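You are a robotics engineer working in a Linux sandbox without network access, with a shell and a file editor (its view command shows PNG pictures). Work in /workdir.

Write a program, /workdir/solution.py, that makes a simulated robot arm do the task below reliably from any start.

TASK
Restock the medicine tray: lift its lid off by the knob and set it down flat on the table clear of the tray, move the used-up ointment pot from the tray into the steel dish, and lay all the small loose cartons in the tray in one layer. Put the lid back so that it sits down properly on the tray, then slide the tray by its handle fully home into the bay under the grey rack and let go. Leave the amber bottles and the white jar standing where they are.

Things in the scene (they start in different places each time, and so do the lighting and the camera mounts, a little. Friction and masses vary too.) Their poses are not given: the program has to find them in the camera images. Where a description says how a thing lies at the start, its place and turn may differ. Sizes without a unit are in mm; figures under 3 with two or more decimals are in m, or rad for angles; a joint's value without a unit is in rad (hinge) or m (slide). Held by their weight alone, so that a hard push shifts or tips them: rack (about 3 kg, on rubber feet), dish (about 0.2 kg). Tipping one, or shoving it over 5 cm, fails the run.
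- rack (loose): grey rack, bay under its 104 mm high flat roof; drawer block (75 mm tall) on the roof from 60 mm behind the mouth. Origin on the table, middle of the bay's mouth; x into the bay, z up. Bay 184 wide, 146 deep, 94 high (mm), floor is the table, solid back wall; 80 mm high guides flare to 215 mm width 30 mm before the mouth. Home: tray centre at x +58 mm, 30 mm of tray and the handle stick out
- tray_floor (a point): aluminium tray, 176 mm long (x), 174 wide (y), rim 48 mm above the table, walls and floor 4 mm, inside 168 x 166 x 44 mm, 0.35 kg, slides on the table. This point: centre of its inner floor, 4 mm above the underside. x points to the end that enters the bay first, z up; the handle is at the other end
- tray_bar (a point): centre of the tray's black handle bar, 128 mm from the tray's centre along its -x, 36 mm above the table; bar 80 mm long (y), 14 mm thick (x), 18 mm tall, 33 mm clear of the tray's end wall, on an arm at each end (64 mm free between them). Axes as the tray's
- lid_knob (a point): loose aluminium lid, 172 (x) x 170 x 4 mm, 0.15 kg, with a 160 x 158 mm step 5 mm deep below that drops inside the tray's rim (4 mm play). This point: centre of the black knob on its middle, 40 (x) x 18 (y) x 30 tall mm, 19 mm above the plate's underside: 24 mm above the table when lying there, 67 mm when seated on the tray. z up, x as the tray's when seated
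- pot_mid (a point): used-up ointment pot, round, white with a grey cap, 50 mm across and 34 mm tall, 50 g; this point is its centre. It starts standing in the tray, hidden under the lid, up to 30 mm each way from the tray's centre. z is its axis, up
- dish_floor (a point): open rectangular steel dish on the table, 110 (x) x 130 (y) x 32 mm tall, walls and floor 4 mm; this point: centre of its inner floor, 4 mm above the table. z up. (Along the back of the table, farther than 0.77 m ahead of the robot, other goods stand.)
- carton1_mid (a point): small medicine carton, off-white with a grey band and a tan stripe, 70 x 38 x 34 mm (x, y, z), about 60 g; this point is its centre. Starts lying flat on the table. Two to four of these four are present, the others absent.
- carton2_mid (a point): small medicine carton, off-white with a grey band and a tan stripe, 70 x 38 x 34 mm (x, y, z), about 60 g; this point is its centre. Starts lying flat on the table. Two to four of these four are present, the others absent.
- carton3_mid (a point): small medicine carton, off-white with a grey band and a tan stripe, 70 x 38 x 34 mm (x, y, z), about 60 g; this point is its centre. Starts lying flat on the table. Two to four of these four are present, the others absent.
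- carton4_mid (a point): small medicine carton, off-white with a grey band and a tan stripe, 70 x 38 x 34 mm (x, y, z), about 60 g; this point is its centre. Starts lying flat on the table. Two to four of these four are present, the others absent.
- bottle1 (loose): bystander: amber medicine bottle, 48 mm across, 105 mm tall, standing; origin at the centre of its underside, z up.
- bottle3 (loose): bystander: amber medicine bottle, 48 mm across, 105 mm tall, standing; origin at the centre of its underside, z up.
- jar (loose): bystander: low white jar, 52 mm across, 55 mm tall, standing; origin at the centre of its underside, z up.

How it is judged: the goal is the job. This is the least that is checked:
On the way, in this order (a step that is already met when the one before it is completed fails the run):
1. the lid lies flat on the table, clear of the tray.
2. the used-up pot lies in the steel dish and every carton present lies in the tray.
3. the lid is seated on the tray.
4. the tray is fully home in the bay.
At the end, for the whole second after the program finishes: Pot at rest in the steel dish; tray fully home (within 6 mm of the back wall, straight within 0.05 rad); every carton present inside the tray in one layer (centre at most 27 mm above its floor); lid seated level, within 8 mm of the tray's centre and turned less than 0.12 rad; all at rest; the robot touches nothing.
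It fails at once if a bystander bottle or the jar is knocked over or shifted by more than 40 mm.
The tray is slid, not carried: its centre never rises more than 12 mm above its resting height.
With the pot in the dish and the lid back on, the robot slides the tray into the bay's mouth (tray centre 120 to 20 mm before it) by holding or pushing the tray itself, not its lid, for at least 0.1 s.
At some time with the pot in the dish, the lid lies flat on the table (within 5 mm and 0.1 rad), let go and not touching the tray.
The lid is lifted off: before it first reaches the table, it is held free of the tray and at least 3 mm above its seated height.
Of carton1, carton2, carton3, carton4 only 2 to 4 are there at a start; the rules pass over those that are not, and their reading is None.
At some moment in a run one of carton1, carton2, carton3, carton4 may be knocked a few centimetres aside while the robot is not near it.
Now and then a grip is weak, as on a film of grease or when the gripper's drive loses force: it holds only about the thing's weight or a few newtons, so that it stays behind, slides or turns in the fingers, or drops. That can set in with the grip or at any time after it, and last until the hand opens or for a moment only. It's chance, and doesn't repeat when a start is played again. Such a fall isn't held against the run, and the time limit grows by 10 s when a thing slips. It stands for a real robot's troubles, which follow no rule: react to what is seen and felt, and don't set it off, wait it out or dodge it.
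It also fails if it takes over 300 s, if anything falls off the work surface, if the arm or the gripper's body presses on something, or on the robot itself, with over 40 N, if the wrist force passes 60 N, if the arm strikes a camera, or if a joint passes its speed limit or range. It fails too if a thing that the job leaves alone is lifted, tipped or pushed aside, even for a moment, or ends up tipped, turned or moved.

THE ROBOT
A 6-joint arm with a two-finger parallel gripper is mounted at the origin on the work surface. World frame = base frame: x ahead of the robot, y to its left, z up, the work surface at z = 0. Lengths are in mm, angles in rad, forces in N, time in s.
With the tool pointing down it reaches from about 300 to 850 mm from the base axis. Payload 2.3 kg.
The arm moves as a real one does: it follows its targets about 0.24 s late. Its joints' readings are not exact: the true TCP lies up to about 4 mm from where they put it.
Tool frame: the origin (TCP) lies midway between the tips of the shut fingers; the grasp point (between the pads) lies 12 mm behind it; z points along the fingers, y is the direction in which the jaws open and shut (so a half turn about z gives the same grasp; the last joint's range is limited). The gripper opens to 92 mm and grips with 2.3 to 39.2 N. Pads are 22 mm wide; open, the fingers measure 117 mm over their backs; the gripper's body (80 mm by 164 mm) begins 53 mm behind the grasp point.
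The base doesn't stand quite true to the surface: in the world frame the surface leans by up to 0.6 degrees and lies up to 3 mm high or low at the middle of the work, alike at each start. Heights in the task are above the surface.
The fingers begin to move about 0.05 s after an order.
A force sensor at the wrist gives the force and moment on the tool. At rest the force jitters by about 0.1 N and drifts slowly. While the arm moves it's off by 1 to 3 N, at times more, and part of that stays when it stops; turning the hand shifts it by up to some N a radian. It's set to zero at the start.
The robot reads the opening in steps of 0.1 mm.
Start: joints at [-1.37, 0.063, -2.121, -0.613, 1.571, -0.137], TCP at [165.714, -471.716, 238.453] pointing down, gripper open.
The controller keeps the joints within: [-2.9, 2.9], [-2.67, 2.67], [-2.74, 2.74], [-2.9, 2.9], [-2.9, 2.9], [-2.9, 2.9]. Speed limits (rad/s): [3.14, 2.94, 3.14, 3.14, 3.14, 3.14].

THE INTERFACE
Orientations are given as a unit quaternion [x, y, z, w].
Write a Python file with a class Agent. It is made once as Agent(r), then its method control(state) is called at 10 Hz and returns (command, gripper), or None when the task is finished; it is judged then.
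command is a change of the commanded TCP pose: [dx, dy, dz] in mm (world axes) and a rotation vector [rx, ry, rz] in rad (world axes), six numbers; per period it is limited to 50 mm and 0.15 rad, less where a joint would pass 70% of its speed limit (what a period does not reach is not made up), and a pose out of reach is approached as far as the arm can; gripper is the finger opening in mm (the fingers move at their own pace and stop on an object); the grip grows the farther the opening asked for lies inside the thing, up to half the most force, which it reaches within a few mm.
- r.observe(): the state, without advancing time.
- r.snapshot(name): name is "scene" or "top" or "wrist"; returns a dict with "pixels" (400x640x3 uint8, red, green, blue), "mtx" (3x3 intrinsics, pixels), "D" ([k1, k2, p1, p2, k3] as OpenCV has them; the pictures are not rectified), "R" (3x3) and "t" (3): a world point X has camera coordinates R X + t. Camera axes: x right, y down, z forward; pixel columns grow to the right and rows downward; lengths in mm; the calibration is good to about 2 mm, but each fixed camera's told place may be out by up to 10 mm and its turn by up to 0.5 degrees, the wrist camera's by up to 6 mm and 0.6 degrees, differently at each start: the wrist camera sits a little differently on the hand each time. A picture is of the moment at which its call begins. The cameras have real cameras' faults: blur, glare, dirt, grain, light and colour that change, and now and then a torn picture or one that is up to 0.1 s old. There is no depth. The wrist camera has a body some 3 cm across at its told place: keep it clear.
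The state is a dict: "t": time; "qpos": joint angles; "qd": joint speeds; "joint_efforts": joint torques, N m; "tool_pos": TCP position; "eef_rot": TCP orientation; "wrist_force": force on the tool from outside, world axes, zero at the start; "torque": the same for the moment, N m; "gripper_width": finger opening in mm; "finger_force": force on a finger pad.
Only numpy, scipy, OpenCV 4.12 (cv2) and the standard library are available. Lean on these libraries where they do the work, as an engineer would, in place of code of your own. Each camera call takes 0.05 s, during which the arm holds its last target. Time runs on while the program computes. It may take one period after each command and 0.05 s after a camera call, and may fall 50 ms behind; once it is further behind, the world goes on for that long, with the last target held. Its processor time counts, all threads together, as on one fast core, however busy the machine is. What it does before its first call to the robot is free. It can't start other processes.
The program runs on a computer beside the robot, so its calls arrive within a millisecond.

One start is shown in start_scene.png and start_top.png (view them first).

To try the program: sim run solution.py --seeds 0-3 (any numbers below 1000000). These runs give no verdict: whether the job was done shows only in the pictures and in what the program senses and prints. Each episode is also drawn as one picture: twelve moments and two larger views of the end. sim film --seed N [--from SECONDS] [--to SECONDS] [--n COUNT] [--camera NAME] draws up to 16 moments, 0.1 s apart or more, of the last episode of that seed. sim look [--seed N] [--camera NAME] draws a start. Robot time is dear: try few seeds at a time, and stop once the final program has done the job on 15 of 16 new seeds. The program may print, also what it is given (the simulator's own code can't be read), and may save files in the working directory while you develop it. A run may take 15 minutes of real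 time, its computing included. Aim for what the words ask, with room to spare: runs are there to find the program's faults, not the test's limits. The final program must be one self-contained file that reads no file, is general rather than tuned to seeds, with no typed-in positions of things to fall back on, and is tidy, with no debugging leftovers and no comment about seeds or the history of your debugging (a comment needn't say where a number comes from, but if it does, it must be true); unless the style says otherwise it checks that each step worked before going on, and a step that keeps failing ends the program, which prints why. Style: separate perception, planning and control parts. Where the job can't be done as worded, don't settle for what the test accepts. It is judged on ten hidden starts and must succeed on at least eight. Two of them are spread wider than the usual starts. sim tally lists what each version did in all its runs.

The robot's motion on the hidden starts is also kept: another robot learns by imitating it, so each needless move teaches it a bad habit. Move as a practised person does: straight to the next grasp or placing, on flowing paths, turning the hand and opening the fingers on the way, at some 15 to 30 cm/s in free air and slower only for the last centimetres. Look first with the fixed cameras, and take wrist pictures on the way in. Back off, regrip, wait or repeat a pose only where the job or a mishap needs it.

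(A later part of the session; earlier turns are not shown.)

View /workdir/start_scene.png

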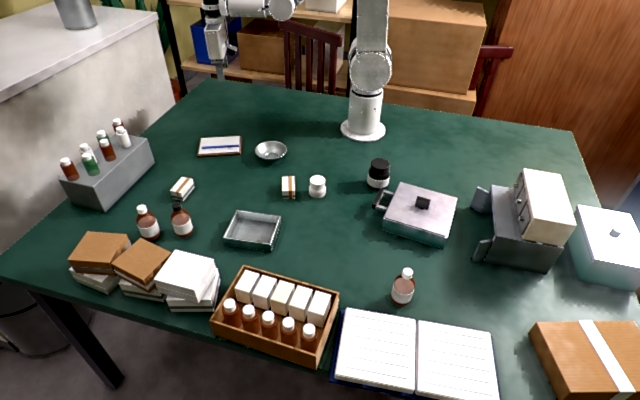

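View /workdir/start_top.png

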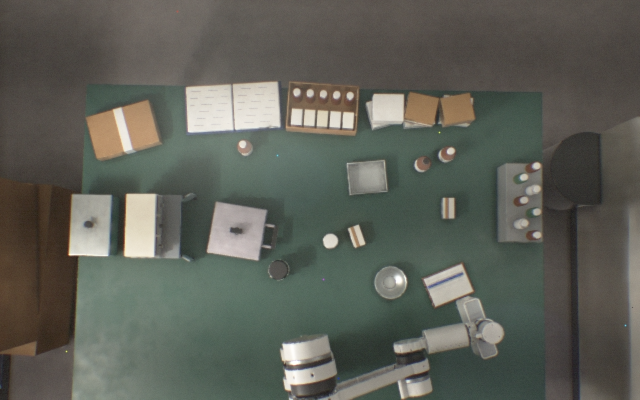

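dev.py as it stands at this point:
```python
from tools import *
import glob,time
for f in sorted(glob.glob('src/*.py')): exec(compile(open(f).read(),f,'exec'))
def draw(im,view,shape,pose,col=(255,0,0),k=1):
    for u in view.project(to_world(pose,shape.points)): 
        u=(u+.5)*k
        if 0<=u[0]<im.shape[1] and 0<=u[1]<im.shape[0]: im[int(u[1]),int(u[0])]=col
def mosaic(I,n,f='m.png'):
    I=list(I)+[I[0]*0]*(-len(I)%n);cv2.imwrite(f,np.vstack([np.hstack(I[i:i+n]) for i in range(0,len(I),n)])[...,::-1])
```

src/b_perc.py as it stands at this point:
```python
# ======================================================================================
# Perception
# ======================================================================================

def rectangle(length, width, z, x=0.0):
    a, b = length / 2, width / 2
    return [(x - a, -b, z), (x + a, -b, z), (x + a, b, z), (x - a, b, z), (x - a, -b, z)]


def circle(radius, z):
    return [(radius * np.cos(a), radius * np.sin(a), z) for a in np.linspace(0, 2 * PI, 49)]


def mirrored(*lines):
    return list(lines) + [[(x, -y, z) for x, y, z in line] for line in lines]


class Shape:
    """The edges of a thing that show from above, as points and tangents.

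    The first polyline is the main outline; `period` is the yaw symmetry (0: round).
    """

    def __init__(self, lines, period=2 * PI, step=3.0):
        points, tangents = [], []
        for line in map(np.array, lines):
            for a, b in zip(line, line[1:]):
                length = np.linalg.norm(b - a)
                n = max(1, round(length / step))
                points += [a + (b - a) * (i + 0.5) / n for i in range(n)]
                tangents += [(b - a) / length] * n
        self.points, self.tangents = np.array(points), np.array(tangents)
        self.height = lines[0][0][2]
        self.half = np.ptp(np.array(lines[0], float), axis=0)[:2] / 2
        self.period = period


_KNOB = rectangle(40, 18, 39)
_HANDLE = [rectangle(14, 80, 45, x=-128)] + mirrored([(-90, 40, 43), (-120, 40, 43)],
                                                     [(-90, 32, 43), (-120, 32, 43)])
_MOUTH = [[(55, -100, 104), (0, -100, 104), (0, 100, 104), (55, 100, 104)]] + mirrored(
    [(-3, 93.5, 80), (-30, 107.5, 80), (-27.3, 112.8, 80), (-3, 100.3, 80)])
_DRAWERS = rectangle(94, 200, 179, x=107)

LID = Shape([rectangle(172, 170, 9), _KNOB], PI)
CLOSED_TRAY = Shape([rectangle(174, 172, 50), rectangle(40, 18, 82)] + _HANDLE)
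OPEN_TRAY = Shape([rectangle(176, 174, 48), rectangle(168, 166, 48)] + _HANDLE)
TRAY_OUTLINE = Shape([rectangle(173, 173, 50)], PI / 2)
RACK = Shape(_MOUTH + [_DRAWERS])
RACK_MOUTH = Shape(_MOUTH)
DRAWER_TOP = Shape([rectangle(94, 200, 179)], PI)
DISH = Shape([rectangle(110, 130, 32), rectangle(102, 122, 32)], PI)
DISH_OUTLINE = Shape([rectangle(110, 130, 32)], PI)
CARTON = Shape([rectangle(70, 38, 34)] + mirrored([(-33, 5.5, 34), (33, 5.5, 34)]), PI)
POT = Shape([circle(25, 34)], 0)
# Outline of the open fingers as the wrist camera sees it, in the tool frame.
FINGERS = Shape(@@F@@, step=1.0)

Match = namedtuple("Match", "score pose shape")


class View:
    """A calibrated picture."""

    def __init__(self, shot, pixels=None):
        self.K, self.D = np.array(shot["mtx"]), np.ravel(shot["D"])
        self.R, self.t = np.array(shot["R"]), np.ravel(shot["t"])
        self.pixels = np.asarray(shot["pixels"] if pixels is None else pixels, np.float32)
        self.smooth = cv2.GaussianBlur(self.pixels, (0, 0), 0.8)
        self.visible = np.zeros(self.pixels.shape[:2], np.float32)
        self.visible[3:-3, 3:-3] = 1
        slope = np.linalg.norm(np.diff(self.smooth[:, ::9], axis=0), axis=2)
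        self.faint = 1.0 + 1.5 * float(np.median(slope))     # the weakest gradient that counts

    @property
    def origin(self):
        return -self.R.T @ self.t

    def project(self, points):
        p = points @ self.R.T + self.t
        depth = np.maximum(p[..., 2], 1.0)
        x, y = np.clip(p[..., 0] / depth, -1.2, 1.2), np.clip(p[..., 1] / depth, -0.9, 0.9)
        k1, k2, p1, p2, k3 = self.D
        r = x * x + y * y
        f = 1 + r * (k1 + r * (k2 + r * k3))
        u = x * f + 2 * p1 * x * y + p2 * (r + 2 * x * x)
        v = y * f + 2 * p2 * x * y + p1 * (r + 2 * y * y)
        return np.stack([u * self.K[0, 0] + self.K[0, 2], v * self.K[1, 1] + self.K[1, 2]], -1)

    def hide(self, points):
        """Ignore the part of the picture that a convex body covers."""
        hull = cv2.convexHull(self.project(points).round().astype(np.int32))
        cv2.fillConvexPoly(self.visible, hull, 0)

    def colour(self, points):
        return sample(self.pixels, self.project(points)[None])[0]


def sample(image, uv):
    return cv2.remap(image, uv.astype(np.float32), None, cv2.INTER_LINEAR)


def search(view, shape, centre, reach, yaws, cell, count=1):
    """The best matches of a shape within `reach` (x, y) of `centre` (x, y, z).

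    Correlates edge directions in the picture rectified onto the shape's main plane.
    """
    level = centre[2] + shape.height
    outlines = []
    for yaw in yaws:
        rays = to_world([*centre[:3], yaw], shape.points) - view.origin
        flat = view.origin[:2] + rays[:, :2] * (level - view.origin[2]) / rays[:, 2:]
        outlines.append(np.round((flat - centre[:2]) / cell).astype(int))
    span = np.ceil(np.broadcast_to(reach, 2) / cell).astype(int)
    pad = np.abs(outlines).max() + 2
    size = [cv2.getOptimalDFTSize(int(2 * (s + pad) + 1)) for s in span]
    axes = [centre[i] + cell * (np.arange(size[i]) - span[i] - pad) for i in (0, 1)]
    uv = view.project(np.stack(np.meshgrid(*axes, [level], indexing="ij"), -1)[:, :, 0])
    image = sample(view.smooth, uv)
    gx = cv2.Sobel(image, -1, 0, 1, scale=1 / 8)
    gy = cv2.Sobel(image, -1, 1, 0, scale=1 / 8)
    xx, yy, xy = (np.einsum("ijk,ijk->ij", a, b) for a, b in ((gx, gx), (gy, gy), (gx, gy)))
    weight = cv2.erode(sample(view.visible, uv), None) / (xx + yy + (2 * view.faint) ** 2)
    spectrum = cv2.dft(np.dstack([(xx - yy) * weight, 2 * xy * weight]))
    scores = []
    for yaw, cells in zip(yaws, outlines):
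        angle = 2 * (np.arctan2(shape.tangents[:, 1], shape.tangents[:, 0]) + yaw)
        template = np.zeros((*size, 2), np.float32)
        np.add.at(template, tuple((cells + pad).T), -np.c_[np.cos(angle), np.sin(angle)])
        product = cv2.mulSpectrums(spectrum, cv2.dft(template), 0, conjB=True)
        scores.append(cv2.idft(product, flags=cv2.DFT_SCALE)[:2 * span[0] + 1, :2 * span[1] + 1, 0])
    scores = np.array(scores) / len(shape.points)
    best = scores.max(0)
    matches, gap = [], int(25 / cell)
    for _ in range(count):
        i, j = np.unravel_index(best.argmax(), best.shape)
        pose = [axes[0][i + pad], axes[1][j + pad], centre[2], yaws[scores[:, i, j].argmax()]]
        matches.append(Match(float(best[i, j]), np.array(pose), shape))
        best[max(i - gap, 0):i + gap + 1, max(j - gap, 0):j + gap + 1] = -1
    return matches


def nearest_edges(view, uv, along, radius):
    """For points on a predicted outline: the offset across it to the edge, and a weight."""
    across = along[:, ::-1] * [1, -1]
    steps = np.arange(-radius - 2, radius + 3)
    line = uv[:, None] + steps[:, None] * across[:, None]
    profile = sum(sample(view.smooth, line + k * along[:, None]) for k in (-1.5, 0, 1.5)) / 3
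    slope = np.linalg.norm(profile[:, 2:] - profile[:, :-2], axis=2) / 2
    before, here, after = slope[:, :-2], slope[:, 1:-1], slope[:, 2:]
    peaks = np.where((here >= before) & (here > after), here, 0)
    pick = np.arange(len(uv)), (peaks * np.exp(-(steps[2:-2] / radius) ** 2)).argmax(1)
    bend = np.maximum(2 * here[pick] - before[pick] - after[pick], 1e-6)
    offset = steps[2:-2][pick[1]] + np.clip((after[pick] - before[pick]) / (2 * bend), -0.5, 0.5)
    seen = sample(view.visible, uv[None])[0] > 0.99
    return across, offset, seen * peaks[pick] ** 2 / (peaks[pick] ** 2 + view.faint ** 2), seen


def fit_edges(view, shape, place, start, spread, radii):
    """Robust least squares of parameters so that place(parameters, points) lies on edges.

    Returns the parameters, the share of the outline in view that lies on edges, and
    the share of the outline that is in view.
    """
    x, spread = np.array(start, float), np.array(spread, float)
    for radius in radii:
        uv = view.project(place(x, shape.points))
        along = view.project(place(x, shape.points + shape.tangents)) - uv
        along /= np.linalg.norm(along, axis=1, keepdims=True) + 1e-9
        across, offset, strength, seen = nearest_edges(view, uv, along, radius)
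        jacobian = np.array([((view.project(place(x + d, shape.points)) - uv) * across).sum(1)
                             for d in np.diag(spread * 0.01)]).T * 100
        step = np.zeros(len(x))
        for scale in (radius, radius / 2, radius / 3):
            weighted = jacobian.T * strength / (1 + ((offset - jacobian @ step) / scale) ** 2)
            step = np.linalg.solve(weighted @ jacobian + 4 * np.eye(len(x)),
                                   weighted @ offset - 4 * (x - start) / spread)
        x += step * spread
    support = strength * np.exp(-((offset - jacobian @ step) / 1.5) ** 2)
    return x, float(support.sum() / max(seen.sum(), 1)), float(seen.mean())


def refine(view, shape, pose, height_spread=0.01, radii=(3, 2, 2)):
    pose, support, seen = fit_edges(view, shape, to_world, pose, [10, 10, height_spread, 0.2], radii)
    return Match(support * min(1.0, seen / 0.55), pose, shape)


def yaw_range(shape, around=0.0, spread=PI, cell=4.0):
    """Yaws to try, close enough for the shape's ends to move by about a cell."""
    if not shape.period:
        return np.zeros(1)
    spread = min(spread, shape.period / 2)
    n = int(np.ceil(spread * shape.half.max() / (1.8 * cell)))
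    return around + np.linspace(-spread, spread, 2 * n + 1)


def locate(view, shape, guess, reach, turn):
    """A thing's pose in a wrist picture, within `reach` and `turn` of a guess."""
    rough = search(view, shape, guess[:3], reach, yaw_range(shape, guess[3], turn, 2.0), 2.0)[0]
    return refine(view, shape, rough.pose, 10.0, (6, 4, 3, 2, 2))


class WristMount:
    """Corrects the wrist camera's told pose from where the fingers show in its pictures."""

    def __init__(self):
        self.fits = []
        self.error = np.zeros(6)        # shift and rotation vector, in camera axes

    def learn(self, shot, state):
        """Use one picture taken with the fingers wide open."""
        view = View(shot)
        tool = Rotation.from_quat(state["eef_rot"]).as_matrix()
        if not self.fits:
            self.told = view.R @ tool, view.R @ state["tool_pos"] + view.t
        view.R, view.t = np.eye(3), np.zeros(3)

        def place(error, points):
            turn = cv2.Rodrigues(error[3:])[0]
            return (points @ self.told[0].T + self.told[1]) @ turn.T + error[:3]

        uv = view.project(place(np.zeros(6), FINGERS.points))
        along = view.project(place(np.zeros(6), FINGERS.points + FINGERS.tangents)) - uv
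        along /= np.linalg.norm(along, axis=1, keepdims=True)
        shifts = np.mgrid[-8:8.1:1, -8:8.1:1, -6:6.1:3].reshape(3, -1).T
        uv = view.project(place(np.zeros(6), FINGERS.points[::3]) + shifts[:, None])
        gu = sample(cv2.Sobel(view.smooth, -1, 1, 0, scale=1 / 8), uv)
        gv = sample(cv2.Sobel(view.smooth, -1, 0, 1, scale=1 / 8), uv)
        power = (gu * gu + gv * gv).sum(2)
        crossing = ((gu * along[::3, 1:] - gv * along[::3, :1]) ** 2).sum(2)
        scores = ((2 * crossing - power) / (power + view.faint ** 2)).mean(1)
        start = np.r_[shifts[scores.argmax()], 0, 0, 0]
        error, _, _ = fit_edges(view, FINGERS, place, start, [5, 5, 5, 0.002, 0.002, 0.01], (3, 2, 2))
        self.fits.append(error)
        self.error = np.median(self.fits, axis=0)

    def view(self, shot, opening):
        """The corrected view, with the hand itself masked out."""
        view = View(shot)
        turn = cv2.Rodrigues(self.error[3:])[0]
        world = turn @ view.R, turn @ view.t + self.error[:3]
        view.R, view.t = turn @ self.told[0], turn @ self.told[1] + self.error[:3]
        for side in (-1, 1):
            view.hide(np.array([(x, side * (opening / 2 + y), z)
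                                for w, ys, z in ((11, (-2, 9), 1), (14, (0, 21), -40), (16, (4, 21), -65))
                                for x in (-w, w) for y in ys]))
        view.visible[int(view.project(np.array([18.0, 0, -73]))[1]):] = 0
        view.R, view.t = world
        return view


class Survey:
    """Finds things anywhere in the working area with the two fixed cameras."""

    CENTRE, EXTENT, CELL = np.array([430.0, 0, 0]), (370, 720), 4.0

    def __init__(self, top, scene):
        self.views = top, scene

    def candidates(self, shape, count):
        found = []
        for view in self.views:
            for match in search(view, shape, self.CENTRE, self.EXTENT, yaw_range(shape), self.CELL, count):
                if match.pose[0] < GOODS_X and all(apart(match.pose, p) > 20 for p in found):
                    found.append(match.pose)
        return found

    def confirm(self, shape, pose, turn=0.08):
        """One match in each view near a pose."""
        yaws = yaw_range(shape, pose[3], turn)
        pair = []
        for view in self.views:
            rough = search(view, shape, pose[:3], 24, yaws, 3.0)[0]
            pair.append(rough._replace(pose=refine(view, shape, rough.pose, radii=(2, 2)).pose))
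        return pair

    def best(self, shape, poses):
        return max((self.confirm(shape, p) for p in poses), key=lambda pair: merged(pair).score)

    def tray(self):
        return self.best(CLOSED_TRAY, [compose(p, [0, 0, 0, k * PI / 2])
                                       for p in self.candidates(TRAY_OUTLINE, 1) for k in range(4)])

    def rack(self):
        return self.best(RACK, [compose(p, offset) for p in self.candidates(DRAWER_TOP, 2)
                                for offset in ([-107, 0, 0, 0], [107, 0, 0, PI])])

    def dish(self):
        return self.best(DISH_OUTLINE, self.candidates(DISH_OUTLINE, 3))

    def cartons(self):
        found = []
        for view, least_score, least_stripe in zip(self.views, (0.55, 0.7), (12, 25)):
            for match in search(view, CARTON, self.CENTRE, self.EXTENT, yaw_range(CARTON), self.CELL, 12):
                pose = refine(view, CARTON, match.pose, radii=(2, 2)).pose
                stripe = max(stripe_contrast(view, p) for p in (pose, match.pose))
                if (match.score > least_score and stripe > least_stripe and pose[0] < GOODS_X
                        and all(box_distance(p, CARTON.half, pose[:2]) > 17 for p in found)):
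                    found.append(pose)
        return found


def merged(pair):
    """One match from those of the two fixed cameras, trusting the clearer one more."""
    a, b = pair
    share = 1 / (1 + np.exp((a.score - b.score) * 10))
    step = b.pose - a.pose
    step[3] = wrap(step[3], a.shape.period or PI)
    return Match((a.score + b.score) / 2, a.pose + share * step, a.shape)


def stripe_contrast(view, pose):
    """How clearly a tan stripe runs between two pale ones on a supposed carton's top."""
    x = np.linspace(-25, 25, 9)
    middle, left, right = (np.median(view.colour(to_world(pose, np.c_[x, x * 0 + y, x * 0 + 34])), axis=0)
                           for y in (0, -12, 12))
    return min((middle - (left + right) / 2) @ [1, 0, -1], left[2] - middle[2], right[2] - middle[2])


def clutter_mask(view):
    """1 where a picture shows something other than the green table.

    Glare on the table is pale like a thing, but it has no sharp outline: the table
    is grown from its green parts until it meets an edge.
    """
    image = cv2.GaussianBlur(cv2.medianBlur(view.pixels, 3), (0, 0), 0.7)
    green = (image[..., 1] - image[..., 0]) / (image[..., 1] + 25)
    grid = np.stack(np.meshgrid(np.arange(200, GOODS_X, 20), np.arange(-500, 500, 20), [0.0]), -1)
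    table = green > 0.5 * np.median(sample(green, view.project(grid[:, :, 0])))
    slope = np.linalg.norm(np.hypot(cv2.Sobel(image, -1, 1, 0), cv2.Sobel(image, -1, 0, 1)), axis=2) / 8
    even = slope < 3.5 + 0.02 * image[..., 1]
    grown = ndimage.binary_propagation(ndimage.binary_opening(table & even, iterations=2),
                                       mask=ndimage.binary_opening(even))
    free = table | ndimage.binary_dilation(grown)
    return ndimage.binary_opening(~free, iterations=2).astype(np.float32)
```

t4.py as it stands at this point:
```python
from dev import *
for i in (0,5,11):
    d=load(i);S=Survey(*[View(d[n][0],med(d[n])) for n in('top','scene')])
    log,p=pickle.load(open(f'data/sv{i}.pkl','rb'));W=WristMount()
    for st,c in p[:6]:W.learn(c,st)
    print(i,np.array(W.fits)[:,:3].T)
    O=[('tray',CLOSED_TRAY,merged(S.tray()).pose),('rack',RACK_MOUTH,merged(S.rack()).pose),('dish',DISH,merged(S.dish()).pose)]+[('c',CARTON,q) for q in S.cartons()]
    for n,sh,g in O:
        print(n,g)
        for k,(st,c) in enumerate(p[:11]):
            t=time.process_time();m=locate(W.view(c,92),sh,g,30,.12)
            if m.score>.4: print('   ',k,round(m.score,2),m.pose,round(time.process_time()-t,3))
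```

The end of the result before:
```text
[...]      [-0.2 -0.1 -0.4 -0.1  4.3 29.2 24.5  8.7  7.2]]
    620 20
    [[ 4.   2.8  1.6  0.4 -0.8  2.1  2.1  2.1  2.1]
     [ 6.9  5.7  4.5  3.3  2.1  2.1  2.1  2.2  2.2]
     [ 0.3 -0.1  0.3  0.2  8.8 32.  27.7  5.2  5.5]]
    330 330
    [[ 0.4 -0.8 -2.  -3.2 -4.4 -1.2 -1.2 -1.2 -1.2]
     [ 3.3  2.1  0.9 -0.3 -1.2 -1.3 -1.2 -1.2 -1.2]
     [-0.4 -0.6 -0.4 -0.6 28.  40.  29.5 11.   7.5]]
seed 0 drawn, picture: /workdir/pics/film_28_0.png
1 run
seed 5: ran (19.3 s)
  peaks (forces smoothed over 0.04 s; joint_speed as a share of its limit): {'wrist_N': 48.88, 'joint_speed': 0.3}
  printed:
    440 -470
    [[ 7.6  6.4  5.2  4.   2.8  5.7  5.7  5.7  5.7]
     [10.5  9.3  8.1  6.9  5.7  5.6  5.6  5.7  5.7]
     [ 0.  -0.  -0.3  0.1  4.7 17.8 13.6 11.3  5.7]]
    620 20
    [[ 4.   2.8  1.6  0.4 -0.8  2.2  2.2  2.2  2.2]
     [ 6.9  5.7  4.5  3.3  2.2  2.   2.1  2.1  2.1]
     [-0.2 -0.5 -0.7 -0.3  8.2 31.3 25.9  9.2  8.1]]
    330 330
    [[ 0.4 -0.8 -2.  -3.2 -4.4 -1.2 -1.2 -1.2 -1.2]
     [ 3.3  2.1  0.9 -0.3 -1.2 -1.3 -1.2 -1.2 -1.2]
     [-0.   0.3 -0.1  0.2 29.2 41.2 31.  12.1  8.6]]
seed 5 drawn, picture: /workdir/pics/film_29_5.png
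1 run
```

```bash
cd /workdir; python3 - <<'E'
def sub(s,a,b):
    assert s.count(a)==1,a
    return s.replace(a,b)
s=open('src/a_head.py').read()
s=sub(s,'def wrap(','''def surface(xy):
    """Height of the work surface in the robot's coordinates (calibrated by touch)."""
    return 0.62 + 0.00281 * xy[0] - 0.00818 * xy[1]


def on_table(pose):
    return np.array([pose[0], pose[1], surface(pose), pose[3]])


def wrap(''')
open('src/a_head.py','w').write(s)
s=open('src/b_perc.py').read()
s=s[:s.index('class Shape')]+'''class Shape:
    """The edges of a thing, as points and tangents.

    The first polyline is the main outline; `period` is the yaw symmetry (0: round).
    `walls` are (polyline, outward normal) pairs that show from that side only.
    """

    def __init__(self, lines, period=2 * PI, walls=(), step=3.0):
        rows = []
        for line, normal in [(line, (0, 0, 0)) for line in lines] + list(walls):
            for a, b in zip(np.array(line), np.array(line[1:])):
                length = np.linalg.norm(b - a)
                n = max(1, round(length / step))
                rows += [(a + (b - a) * (i + 0.5) / n, (b - a) / length, normal) for i in range(n)]
        self.points, self.tangents, self.normals = np.array(rows).transpose(1, 0, 2)
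        self.height = lines[0][0][2]
        self.half = np.ptp(np.array(lines[0], float), axis=0)[:2] / 2
        self.period = period

    def facing(self, pose, eye):
        """The points and tangents on the sides that are turned to the eye."""
        shown = ((to_local(pose, eye) - self.points) * self.normals).sum(1) >= 0
        return self.points[shown], self.tangents[shown]


def block(length, width, height, marks=()):
    top = rectangle(length, width, height)
    walls = [([a, (*a[:2], 0), (*b[:2], 0), b], (b[1] - a[1], a[0] - b[0], 0)) for a, b in zip(top, top[1:])]
    return Shape([top, *marks], PI, walls)


'''+s[s.index('_KNOB ='):]
s=sub(s,'''CARTON = Shape([rectangle(70, 38, 34)] + mirrored([(-33, 5.5, 34), (33, 5.5, 34)]), PI)
''','''CARTON = block(70, 38, 34, mirrored([(-33, 6, 34), (33, 6, 34)]))
CARTON_ON_SIDE = block(70, 34, 38)
CARTON_ON_END = block(34, 38, 70)
''')
s=sub(s,'''POT = Shape([circle(25, 34)], 0)
''','''POT = Shape([circle(25, 34)], 0)
POT_ON_SIDE = Shape([rectangle(50, 34, 25)], PI)
''')
s=sub(s,'TRAY_OUTLINE =','''TRAY_END = Shape([[(-30, -87, 48), (-88, -87, 48), (-88, 87, 48), (-30, 87, 48)]] + _HANDLE)
TRAY_OUTLINE =''')
s=sub(s,'''    outlines = []
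    for yaw in yaws:
        rays = to_world([*centre[:3], yaw], shape.points) - view.origin
''','''    outlines, angles = [], []
    for yaw in yaws:
        pose = [*centre[:3], yaw]
        points, tangents = shape.facing(pose, view.origin)
        angles.append(2 * (np.arctan2(tangents[:, 1], tangents[:, 0]) + yaw)[tangents[:, 2] == 0])
        rays = to_world(pose, points[tangents[:, 2] == 0]) - view.origin
''')
s=sub(s,'np.abs(outlines).max()','np.abs(np.vstack(outlines)).max()')
s=sub(s,'''    for yaw, cells in zip(yaws, outlines):
        angle = 2 * (np.arctan2(shape.tangents[:, 1], shape.tangents[:, 0]) + yaw)
''','''    for angle, cells in zip(angles, outlines):
''')
s=sub(s,'np.sin(angle)])','np.sin(angle)] / len(angle))')
s=sub(s,'np.array(scores) / len(shape.points)','np.array(scores)')
s=sub(s,'def fit_edges(view, shape,','def fit_edges(view, points, tangents,')
a=s.index('def fit_edges');b=s.index('def refine')
s=s[:a]+s[a:b].replace('shape.','')+s[b:]
s=sub(s,'''    pose, support, seen = fit_edges(view, shape, to_world, pose, [10, 10, height_spread, 0.2], radii)
''','''    pose, support, seen = fit_edges(view, *shape.facing(pose, view.origin), to_world, pose,
                                    [10, 10, height_spread, 0.2], radii)
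''')
s=sub(s,'fit_edges(view, FINGERS, place, start, [5','fit_edges(view, FINGERS.points, FINGERS.tangents, place, start,\n                                [5')
a=s.index('    def cartons(self)');b=s.index('def merged')
s=s[:a]+'''    def align(self, pair, pose):
        """Shift each view so that the thing it matched lies at the given pose."""
        for view, match in zip(self.views, pair):
            if match.score > 0.5:
                view.t = view.t + view.R[:, :2] @ (match.pose - pose)[:2]

    def cartons(self):
        """The cartons in the top view, and in the scene view where glare hides them from above."""
        top, scene = self.views
        found = self.striped(top, 0.55, 14)
        for pose in self.striped(scene, 0.65, 25):
            around = top.colour(to_world(pose, circle(55, 0)))
            if np.median(around) > 235 and all(apart(pose, p) > 50 for p in found):
                found.append(pose)
        return found

    def striped(self, view, least_score, least_stripe):
        found = []
        for match in search(view, CARTON_TOP, self.CENTRE, self.EXTENT, yaw_range(CARTON), self.CELL, 12):
            if match.score < least_score or match.pose[0] > GOODS_X:
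                continue
            pose = refine(view, CARTON_TOP, on_table(match.pose), radii=(2, 2)).pose
            stripe = max(stripe_contrast(view, compose(pose, [0, y, 0, 0])) for y in (-3, 0, 3))
            if stripe > least_stripe and all(box_distance(p, CARTON.half, pose[:2]) > 15 for p in found):
                found.append(pose)
        return found

    def bystanders(self, known):
        """Everything on the table outside the known (pose, half size) boxes, as (x, y, radius, height)."""
        top, scene = self.views
        cell = 3.0
        xy = np.stack(np.meshgrid(np.arange(0, 850, cell), np.arange(-750, 750, cell), indexing="ij"), -1)
        mask = sample(clutter_mask(top), top.project(np.dstack([xy, np.full(xy.shape[:2], 45.0)])))
        mask = (mask > 0.5).astype(np.uint8)
        for pose, half in known:
            corners = to_world(pose, rectangle(2 * half[0] + 14, 2 * half[1] + 14, 0))[:, :2]
            cv2.fillConvexPoly(mask, ((corners - xy[0, 0]) / cell)[:, ::-1].round().astype(np.int32), 0)
        depth = cv2.distanceTransform(mask, cv2.DIST_L2, 5) * cell
        summit = depth >= cv2.dilate(depth, np.ones((9, 9)))
        from_side = clutter_mask(scene)
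        discs = []
        while depth.max() > 8 and len(discs) < 300:
            i, j = np.unravel_index(depth.argmax(), depth.shape)
            (x, y), radius, height = xy[i, j], float(depth[i, j]), 40.0
            if summit[i, j] and 12 < radius < 40:       # a bottle or a jar: see how far up it reaches
                axis = np.array([[(x, y, z) for z in range(15, 100, 5)]], float)
                filled = sample(from_side, scene.project(axis))[0] > 0.5
                white = np.percentile(top.colour(np.array(circle(15, 45)) + [x, y, 0]), 15) > 170
                if filled[:8].any():
                    radius, height = max(radius, 25.0), 58.0 if white and not filled[-3:].any() else 105.0
            discs.append((x, y, radius, height))
            cv2.circle(depth, (int(j), int(i)), int(radius / cell) + 1, 0, -1)
        return discs


'''+s[b:]
s=sub(s,'CARTON = block(70, 38, 34, mirrored([(-33, 6, 34), (33, 6, 34)]))','CARTON = block(70, 38, 34, _STRIPE)\nCARTON_TOP = Shape([rectangle(70, 38, 34)] + _STRIPE, PI)')
s=sub(s,'_DRAWERS =','_STRIPE = mirrored([(-33, 6, 34), (33, 6, 34)])\n_DRAWERS =')
s=sub(s,'''    table = green > 0.5 * np.median(sample(green, view.project(grid[:, :, 0])))
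''','''    uv = view.project(grid[:, :, 0])
    table = green > 0.5 * np.median(sample(green, uv))
    pale = image[..., 1] > np.median(sample(image, uv)[..., 1])
''')
s=sub(s,'mask=ndimage.binary_opening(even))','mask=ndimage.binary_opening(even & pale))')
open('src/b_perc.py','w').write(s)
E
cat > t2.py <<'E'
from dev import *
N=[3,2,3,2,3,2,3,3,4,4,4,4,3,2,3,2,3,3,2,3,3,2,4,4];I=[]
for i in range(24):
    d=load(i);S=Survey(*[View(d[n][0],med(d[n])) for n in('top','scene')])
    p=S.tray();T=merged(p).pose;S.align(p,T);R=merged(S.rack()).pose;D=merged(S.dish()).pose
    C=S.cartons();t=time.process_time()
    B=S.bystanders([(T,(88,87)),(compose(T,[-112,0,0,0]),(24,40)),(compose(R,[65,0,0,0]),(100,113)),(D,(55,65))]+[(c,(35,19)) for c in C])
    print(i,N[i],len(C),len(B),round(time.process_time()-t,2),[(round(b[2]),b[3]) for b in B if b[3]>40])
    v=S.views[0];im=ortho(dict(R=v.R,t=v.t,mtx=v.K,D=v.D),med(d['top']),45,(50,850),(-650,750),3)
    for x,y,r,h in B: cv2.circle(im,(int((750-y)/3),int((850-x)/3)),int(r/3),{40:(0,0,255),58:(0,255,0),105:(255,0,0)}[h],1+(h>50))
    I.append(im)
mosaic(I,4)
E
OMP_NUM_THREADS=1 python3 t2.py; sed -i "s/O=\[.*\]+\[('c'/O=[('c'/; s/round(time.process_time()-t,3))/round(stripe_contrast(W.view(c,92),m.pose)))/" t4.py; OMP_NUM_THREADS=1 python3 t4.py
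```

View /workdir/m.png

```text
0 3 3 111 0.08 [(36, 105.0), (31, 105.0), (30, 105.0), (29, 105.0), (29, 105.0), (28, 105.0), (25, 58.0), (25, 105.0), (25, 105.0)]
1 2 4 116 0.07 [(36, 105.0), (32, 105.0), (31, 105.0), (28, 105.0), (27, 105.0), (26, 105.0), (26, 58.0), (25, 105.0), (25, 105.0), (25, 105.0), (25, 105.0), (25, 105.0)]
2 3 3 120 0.07 [(38, 105.0), (38, 105.0), (33, 105.0), (33, 105.0), (31, 105.0), (30, 105.0), (29, 105.0), (29, 105.0), (28, 58.0), (28, 105.0), (27, 105.0), (25, 105.0), (25, 105.0), (25, 105.0), (25, 105.0), (25, 105.0), (25, 105.0)]
3 2 2 111 0.06 [(39, 105.0), (37, 105.0), (35, 105.0), (31, 105.0), (29, 105.0), (28, 105.0), (27, 58.0)]
4 3 3 125 0.07 [(32, 105.0), (30, 105.0), (28, 105.0), (28, 105.0), (28, 105.0), (27, 58.0), (25, 105.0), (25, 105.0)]
5 2 2 108 0.11 [(32, 105.0), (32, 105.0), (28, 105.0), (28, 105.0), (26, 58.0), (25, 105.0), (25, 105.0), (25, 105.0), (25, 105.0), (25, 105.0), (25, 105.0), (25, 105.0), (25, 105.0)]
6 3 3 98 0.1 [(39, 105.0), (35, 105.0), (34, 105.0), (33, 105.0), (32, 105.0), (29, 105.0), (29, 105.0), (28, 58.0), (28, 105.0), (25, 105.0), (25, 105.0), (25, 105.0), (25, 105.0)]
7 3 3 118 0.06 [(36, 105.0), (35, 105.0), (35, 105.0), (32, 105.0), (32, 105.0), (29, 105.0), (28, 105.0), (28, 105.0), (27, 58.0), (25, 105.0)]
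8 4 4 105 0.08 [(37, 105.0), (35, 105.0), (32, 105.0), (32, 105.0), (32, 105.0), (30, 105.0), (29, 105.0), (28, 105.0), (28, 105.0), (26, 58.0)]
9 4 4 113 0.07 [(38, 105.0), (36, 105.0), (33, 105.0), (31, 105.0), (29, 105.0), (29, 105.0), (28, 58.0), (28, 105.0), (25, 105.0), (25, 105.0), (25, 105.0), (25, 105.0), (25, 105.0), (25, 105.0), (25, 105.0), (25, 105.0), (25, 105.0), (25, 105.0)]
10 4 4 113 0.1 [(35, 105.0), (33, 105.0), (29, 105.0), (28, 105.0), (28, 58.0), (27, 105.0), (25, 105.0)]
11 4 4 90 0.07 [(33, 105.0), (29, 105.0), (29, 105.0), (27, 105.0), (26, 58.0), (26, 105.0), (26, 105.0), (26, 105.0), (25, 105.0), (25, 58.0), (25, 58.0), (25, 58.0), (25, 58.0)]
12 3 3 112 0.06 [(40, 105.0), (38, 105.0), (36, 105.0), (34, 105.0), (33, 105.0), (29, 58.0), (29, 105.0), (28, 105.0), (28, 105.0), (25, 105.0), (25, 105.0), (25, 105.0)]
13 2 2 123 0.06 [(40, 105.0), (35, 105.0), (33, 105.0), (32, 105.0), (32, 105.0), (31, 105.0), (28, 105.0), (28, 105.0), (28, 105.0), (28, 105.0), (28, 105.0), (26, 58.0), (25, 105.0), (25, 105.0), (25, 105.0), (25, 105.0), (25, 105.0)]
14 3 3 115 0.07 [(38, 105.0), (35, 105.0), (35, 105.0), (32, 105.0), (29, 105.0), (28, 58.0), (27, 105.0), (26, 105.0), (25, 105.0), (25, 105.0), (25, 105.0), (25, 105.0)]
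15 2 2 117 0.06 [(39, 105.0), (33, 105.0), (31, 105.0), (28, 105.0), (26, 58.0), (26, 105.0), (26, 105.0), (25, 105.0), (25, 105.0), (25, 105.0)]
16 3 3 124 0.07 [(37, 105.0), (32, 105.0), (29, 105.0), (28, 105.0), (28, 58.0), (26, 105.0), (25, 105.0), (25, 105.0), (25, 105.0), (25, 105.0), (25, 105.0)]
17 3 3 107 0.07 [(39, 105.0), (37, 105.0), (33, 105.0), (32, 105.0), (29, 105.0), (28, 105.0), (28, 105.0), (28, 105.0), (26, 58.0), (25, 105.0)]
18 2 2 109 0.07 [(38, 105.0), (36, 105.0), (32, 105.0), (29, 105.0), (28, 105.0), (28, 58.0), (28, 105.0), (25, 105.0), (25, 105.0), (25, 105.0), (25, 105.0), (25, 105.0), (25, 105.0), (25, 105.0), (25, 105.0), (25, 105.0), (25, 105.0), (25, 105.0), (25, 105.0), (25, 105.0)]
19 3 3 110 0.07 [(37, 105.0), (36, 105.0), (33, 105.0), (33, 105.0), (32, 105.0), (30, 105.0), (29, 105.0), (28, 105.0), (28, 58.0), (28, 105.0), (25, 105.0)]
20 3 4 101 0.06 [(35, 105.0), (33, 105.0), (33, 105.0), (32, 105.0), (32, 105.0), (31, 105.0), (28, 105.0), (28, 105.0), (27, 58.0), (26, 105.0), (25, 105.0), (25, 105.0)]
21 2 2 135 0.06 [(39, 105.0), (36, 105.0), (34, 105.0), (33, 105.0), (33, 105.0), (32, 105.0), (28, 105.0), (28, 58.0), (28, 105.0), (28, 105.0), (25, 105.0), (25, 105.0)]
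22 4 4 110 0.07 [(32, 105.0), (32, 105.0), (28, 105.0), (28, 58.0), (28, 105.0), (26, 105.0), (25, 105.0), (25, 105.0), (25, 105.0), (25, 105.0)]
23 4 4 146 0.07 [(40, 105.0), (32, 105.0), (28, 58.0), (28, 105.0), (28, 105.0), (26, 105.0), (25, 105.0), (25, 105.0)]
0 [[1.669 1.63  1.947 2.092 2.031 1.938]
 [2.432 2.46  2.467 2.489 2.477 2.623]
 [1.258 1.588 0.398 0.438 0.349 0.389]]
c [ 423.679 -347.275    4.664   -1.581]
    0 0.57 [ 423.412 -355.715   10.115   -1.584] -4
    1 0.49 [ 424.971 -353.016   11.276   -1.587] 1
    2 0.59 [ 424.662 -353.424    8.914   -1.603] 3
c [ 538.219 -354.692    5.044    0.373]
    1 0.56 [ 536.739 -363.03    12.391    0.37 ] 0
    2 0.52 [ 536.589 -364.053  -10.893    0.362] 30
c [ 455.688 -253.913    3.957   -0.405]
    0 0.58 [ 451.776 -264.199    9.593   -0.381] 11
    1 0.52 [ 451.994 -262.63     9.933   -0.433] 4
    2 0.54 [ 453.005 -262.008    9.676   -0.383] 14
5 [[ 1.622  2.011  1.687  1.539  1.603  1.682]
 [-5.921 -5.904 -6.222 -5.805 -6.187 -6.23 ]
 [ 3.532  2.277  3.322  3.422  2.925  3.294]]
c [ 525.135 -369.386    5.108   -1.337]
    0 0.4 [ 507.887 -383.895   -1.788   -1.318] -1
    1 0.74 [ 527.73  -376.228    7.601   -1.323] 17
    2 0.65 [ 527.859 -375.224    8.988   -1.34 ] 26
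c [ 539.668 -211.859    3.866    1.419]
    1 0.64 [ 545.434 -216.752    5.686    1.428] -47
    2 0.57 [ 538.771 -215.54     2.952    1.443] 66
    3 0.49 [ 535.912 -220.355  -19.123    1.464] -101
11 [[1.918 1.843 1.705 2.268 2.095 2.049]
 [2.628 2.765 2.608 2.809 2.893 2.359]
 [4.797 4.907 5.507 3.8   3.766 5.33 ]]
c [ 375.088 -395.381    4.91    -0.588]
    0 0.52 [ 386.703 -396.819    7.195   -0.625] 93
    1 0.64 [ 389.048 -397.708    7.462   -0.597] 91
c [ 449.725 -180.242    3.357    1.167]
    0 0.51 [ 459.167 -183.445    5.233    1.268] 52
    1 0.53 [ 460.195 -178.949   -0.362    1.175] 98
    2 0.6 [ 472.165 -186.767    3.752    1.144] -119
c [ 476.494 -407.904    5.289   -0.152]
    0 0.57 [ 491.839 -417.987   -2.772   -0.131] -123
    1 0.57 [ 490.729 -415.095   -8.218   -0.149] 93
    2 0.59 [ 491.184 -409.524   10.085   -0.159] 96
c [ 528.788 -272.361    4.334   -0.954]
    1 0.59 [ 544.64  -275.363    9.165   -0.96 ] 90
    2 0.68 [ 541.545 -278.094    6.74    -0.964] 25
    3 0.47 [ 549.47  -272.995    3.666   -0.972] 3
```

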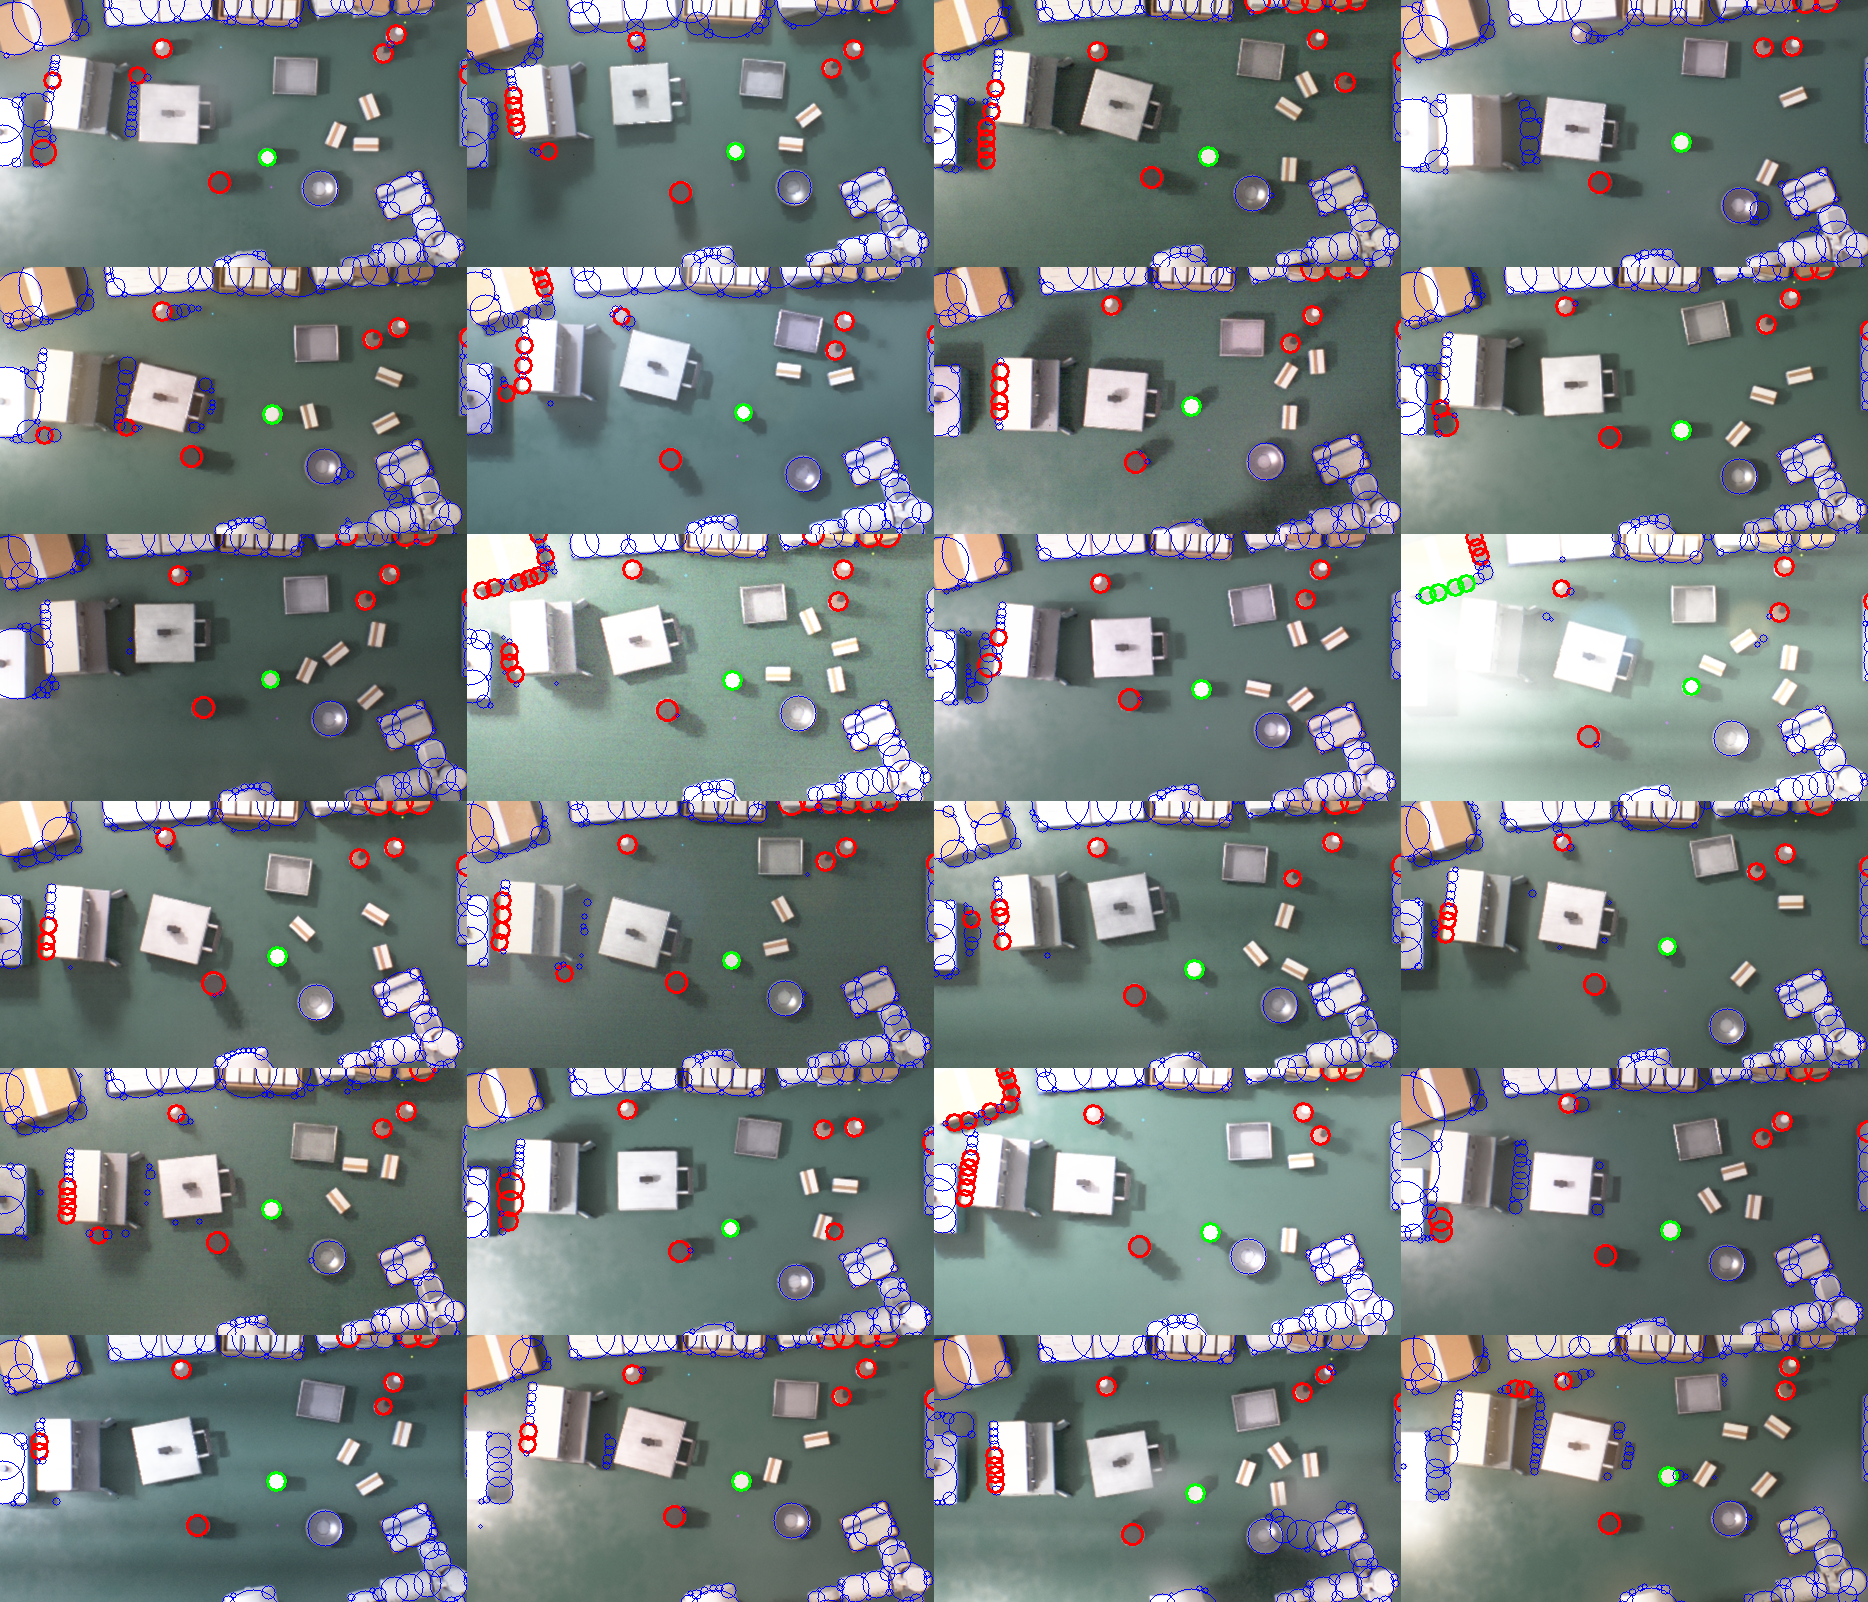

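```bash
cd /workdir; cat > t5.py <<'E'
from dev import *
I=[]
for i in (0,5,11,1,20):
    d=load(i);S=Survey(*[View(d[n][0],med(d[n])) for n in('top','scene')]);C=S.cartons()
    if i in(1,20): p=S.tray();S.align(p,merged(p).pose);print(np.array(S.cartons()));continue
    log,p=pickle.load(open(f'data/sv{i}.pkl','rb'));W=WristMount()
    for st,c in p[:3]:W.learn(c,st)
    for g in C:
        for st,c in p[1:3]:
            v=W.view(c,92);m=locate(v,CARTON,g,30,.12);u=v.project(g[:3]+[0,0,20]).astype(int)
            if not(60<u[0]<580 and 60<u[1]<320):continue
            im=cv2.resize(c['pixels'],None,fx=3,fy=3);draw(im,v,CARTON,m.pose,k=3);r=(im==(255,0,0)).all(2);im[cv2.dilate(r.astype('u1'),None)>0]=(255,0,0)
            I.append(im[u[1]*3-180:u[1]*3+180,u[0]*3-180:u[0]*3+180]);print(i,round(m.score,2),m.pose,round(stripe_contrast(v,m.pose)))
mosaic(I,5)
E
OMP_NUM_THREADS=1 python3 t5.py
```

View /workdir/m.png

```text
0 0.48 [ 425.037 -353.326   12.489   -1.589] 0
0 0.57 [ 424.443 -353.65     9.424   -1.607] 4
0 0.5 [ 536.523 -363.915   -7.715    0.358] 31
0 0.52 [ 452.044 -263.006   10.691   -0.435] 4
0 0.54 [ 453.194 -262.208   10.448   -0.385] 14
5 0.65 [ 527.986 -375.174    8.99    -1.34 ] 26
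5 0.64 [ 545.556 -216.788    5.66     1.428] -47
5 0.57 [ 538.896 -215.512    2.964    1.443] 66
11 0.64 [ 388.745 -397.742    7.476   -0.599] 91
11 0.52 [ 460.154 -178.441   -1.451    1.169] 98
11 0.6 [ 472.218 -186.872    3.776    1.143] -119
11 0.57 [ 490.24  -415.33    -8.451   -0.151] 93
11 0.73 [ 489.583 -417.087    8.515   -0.16 ] -61
11 0.59 [ 544.546 -275.618    9.2     -0.961] 90
11 0.68 [ 541.481 -278.304    6.811   -0.965] 25
[[ 508.421 -272.368    4.278   -0.922]
 [ 417.508 -220.642    3.594    1.461]
 [ 513.987  497.644   -2.026    0.104]
 [ 583.846  507.263   -1.9     -0.021]]
[[ 555.979 -453.021    5.918   -0.243]
 [ 406.637 -357.496    4.673   -1.007]
 [ 503.42  -291.111    4.43    -0.519]
 [ 419.798  652.108   -3.56     0.015]]
```

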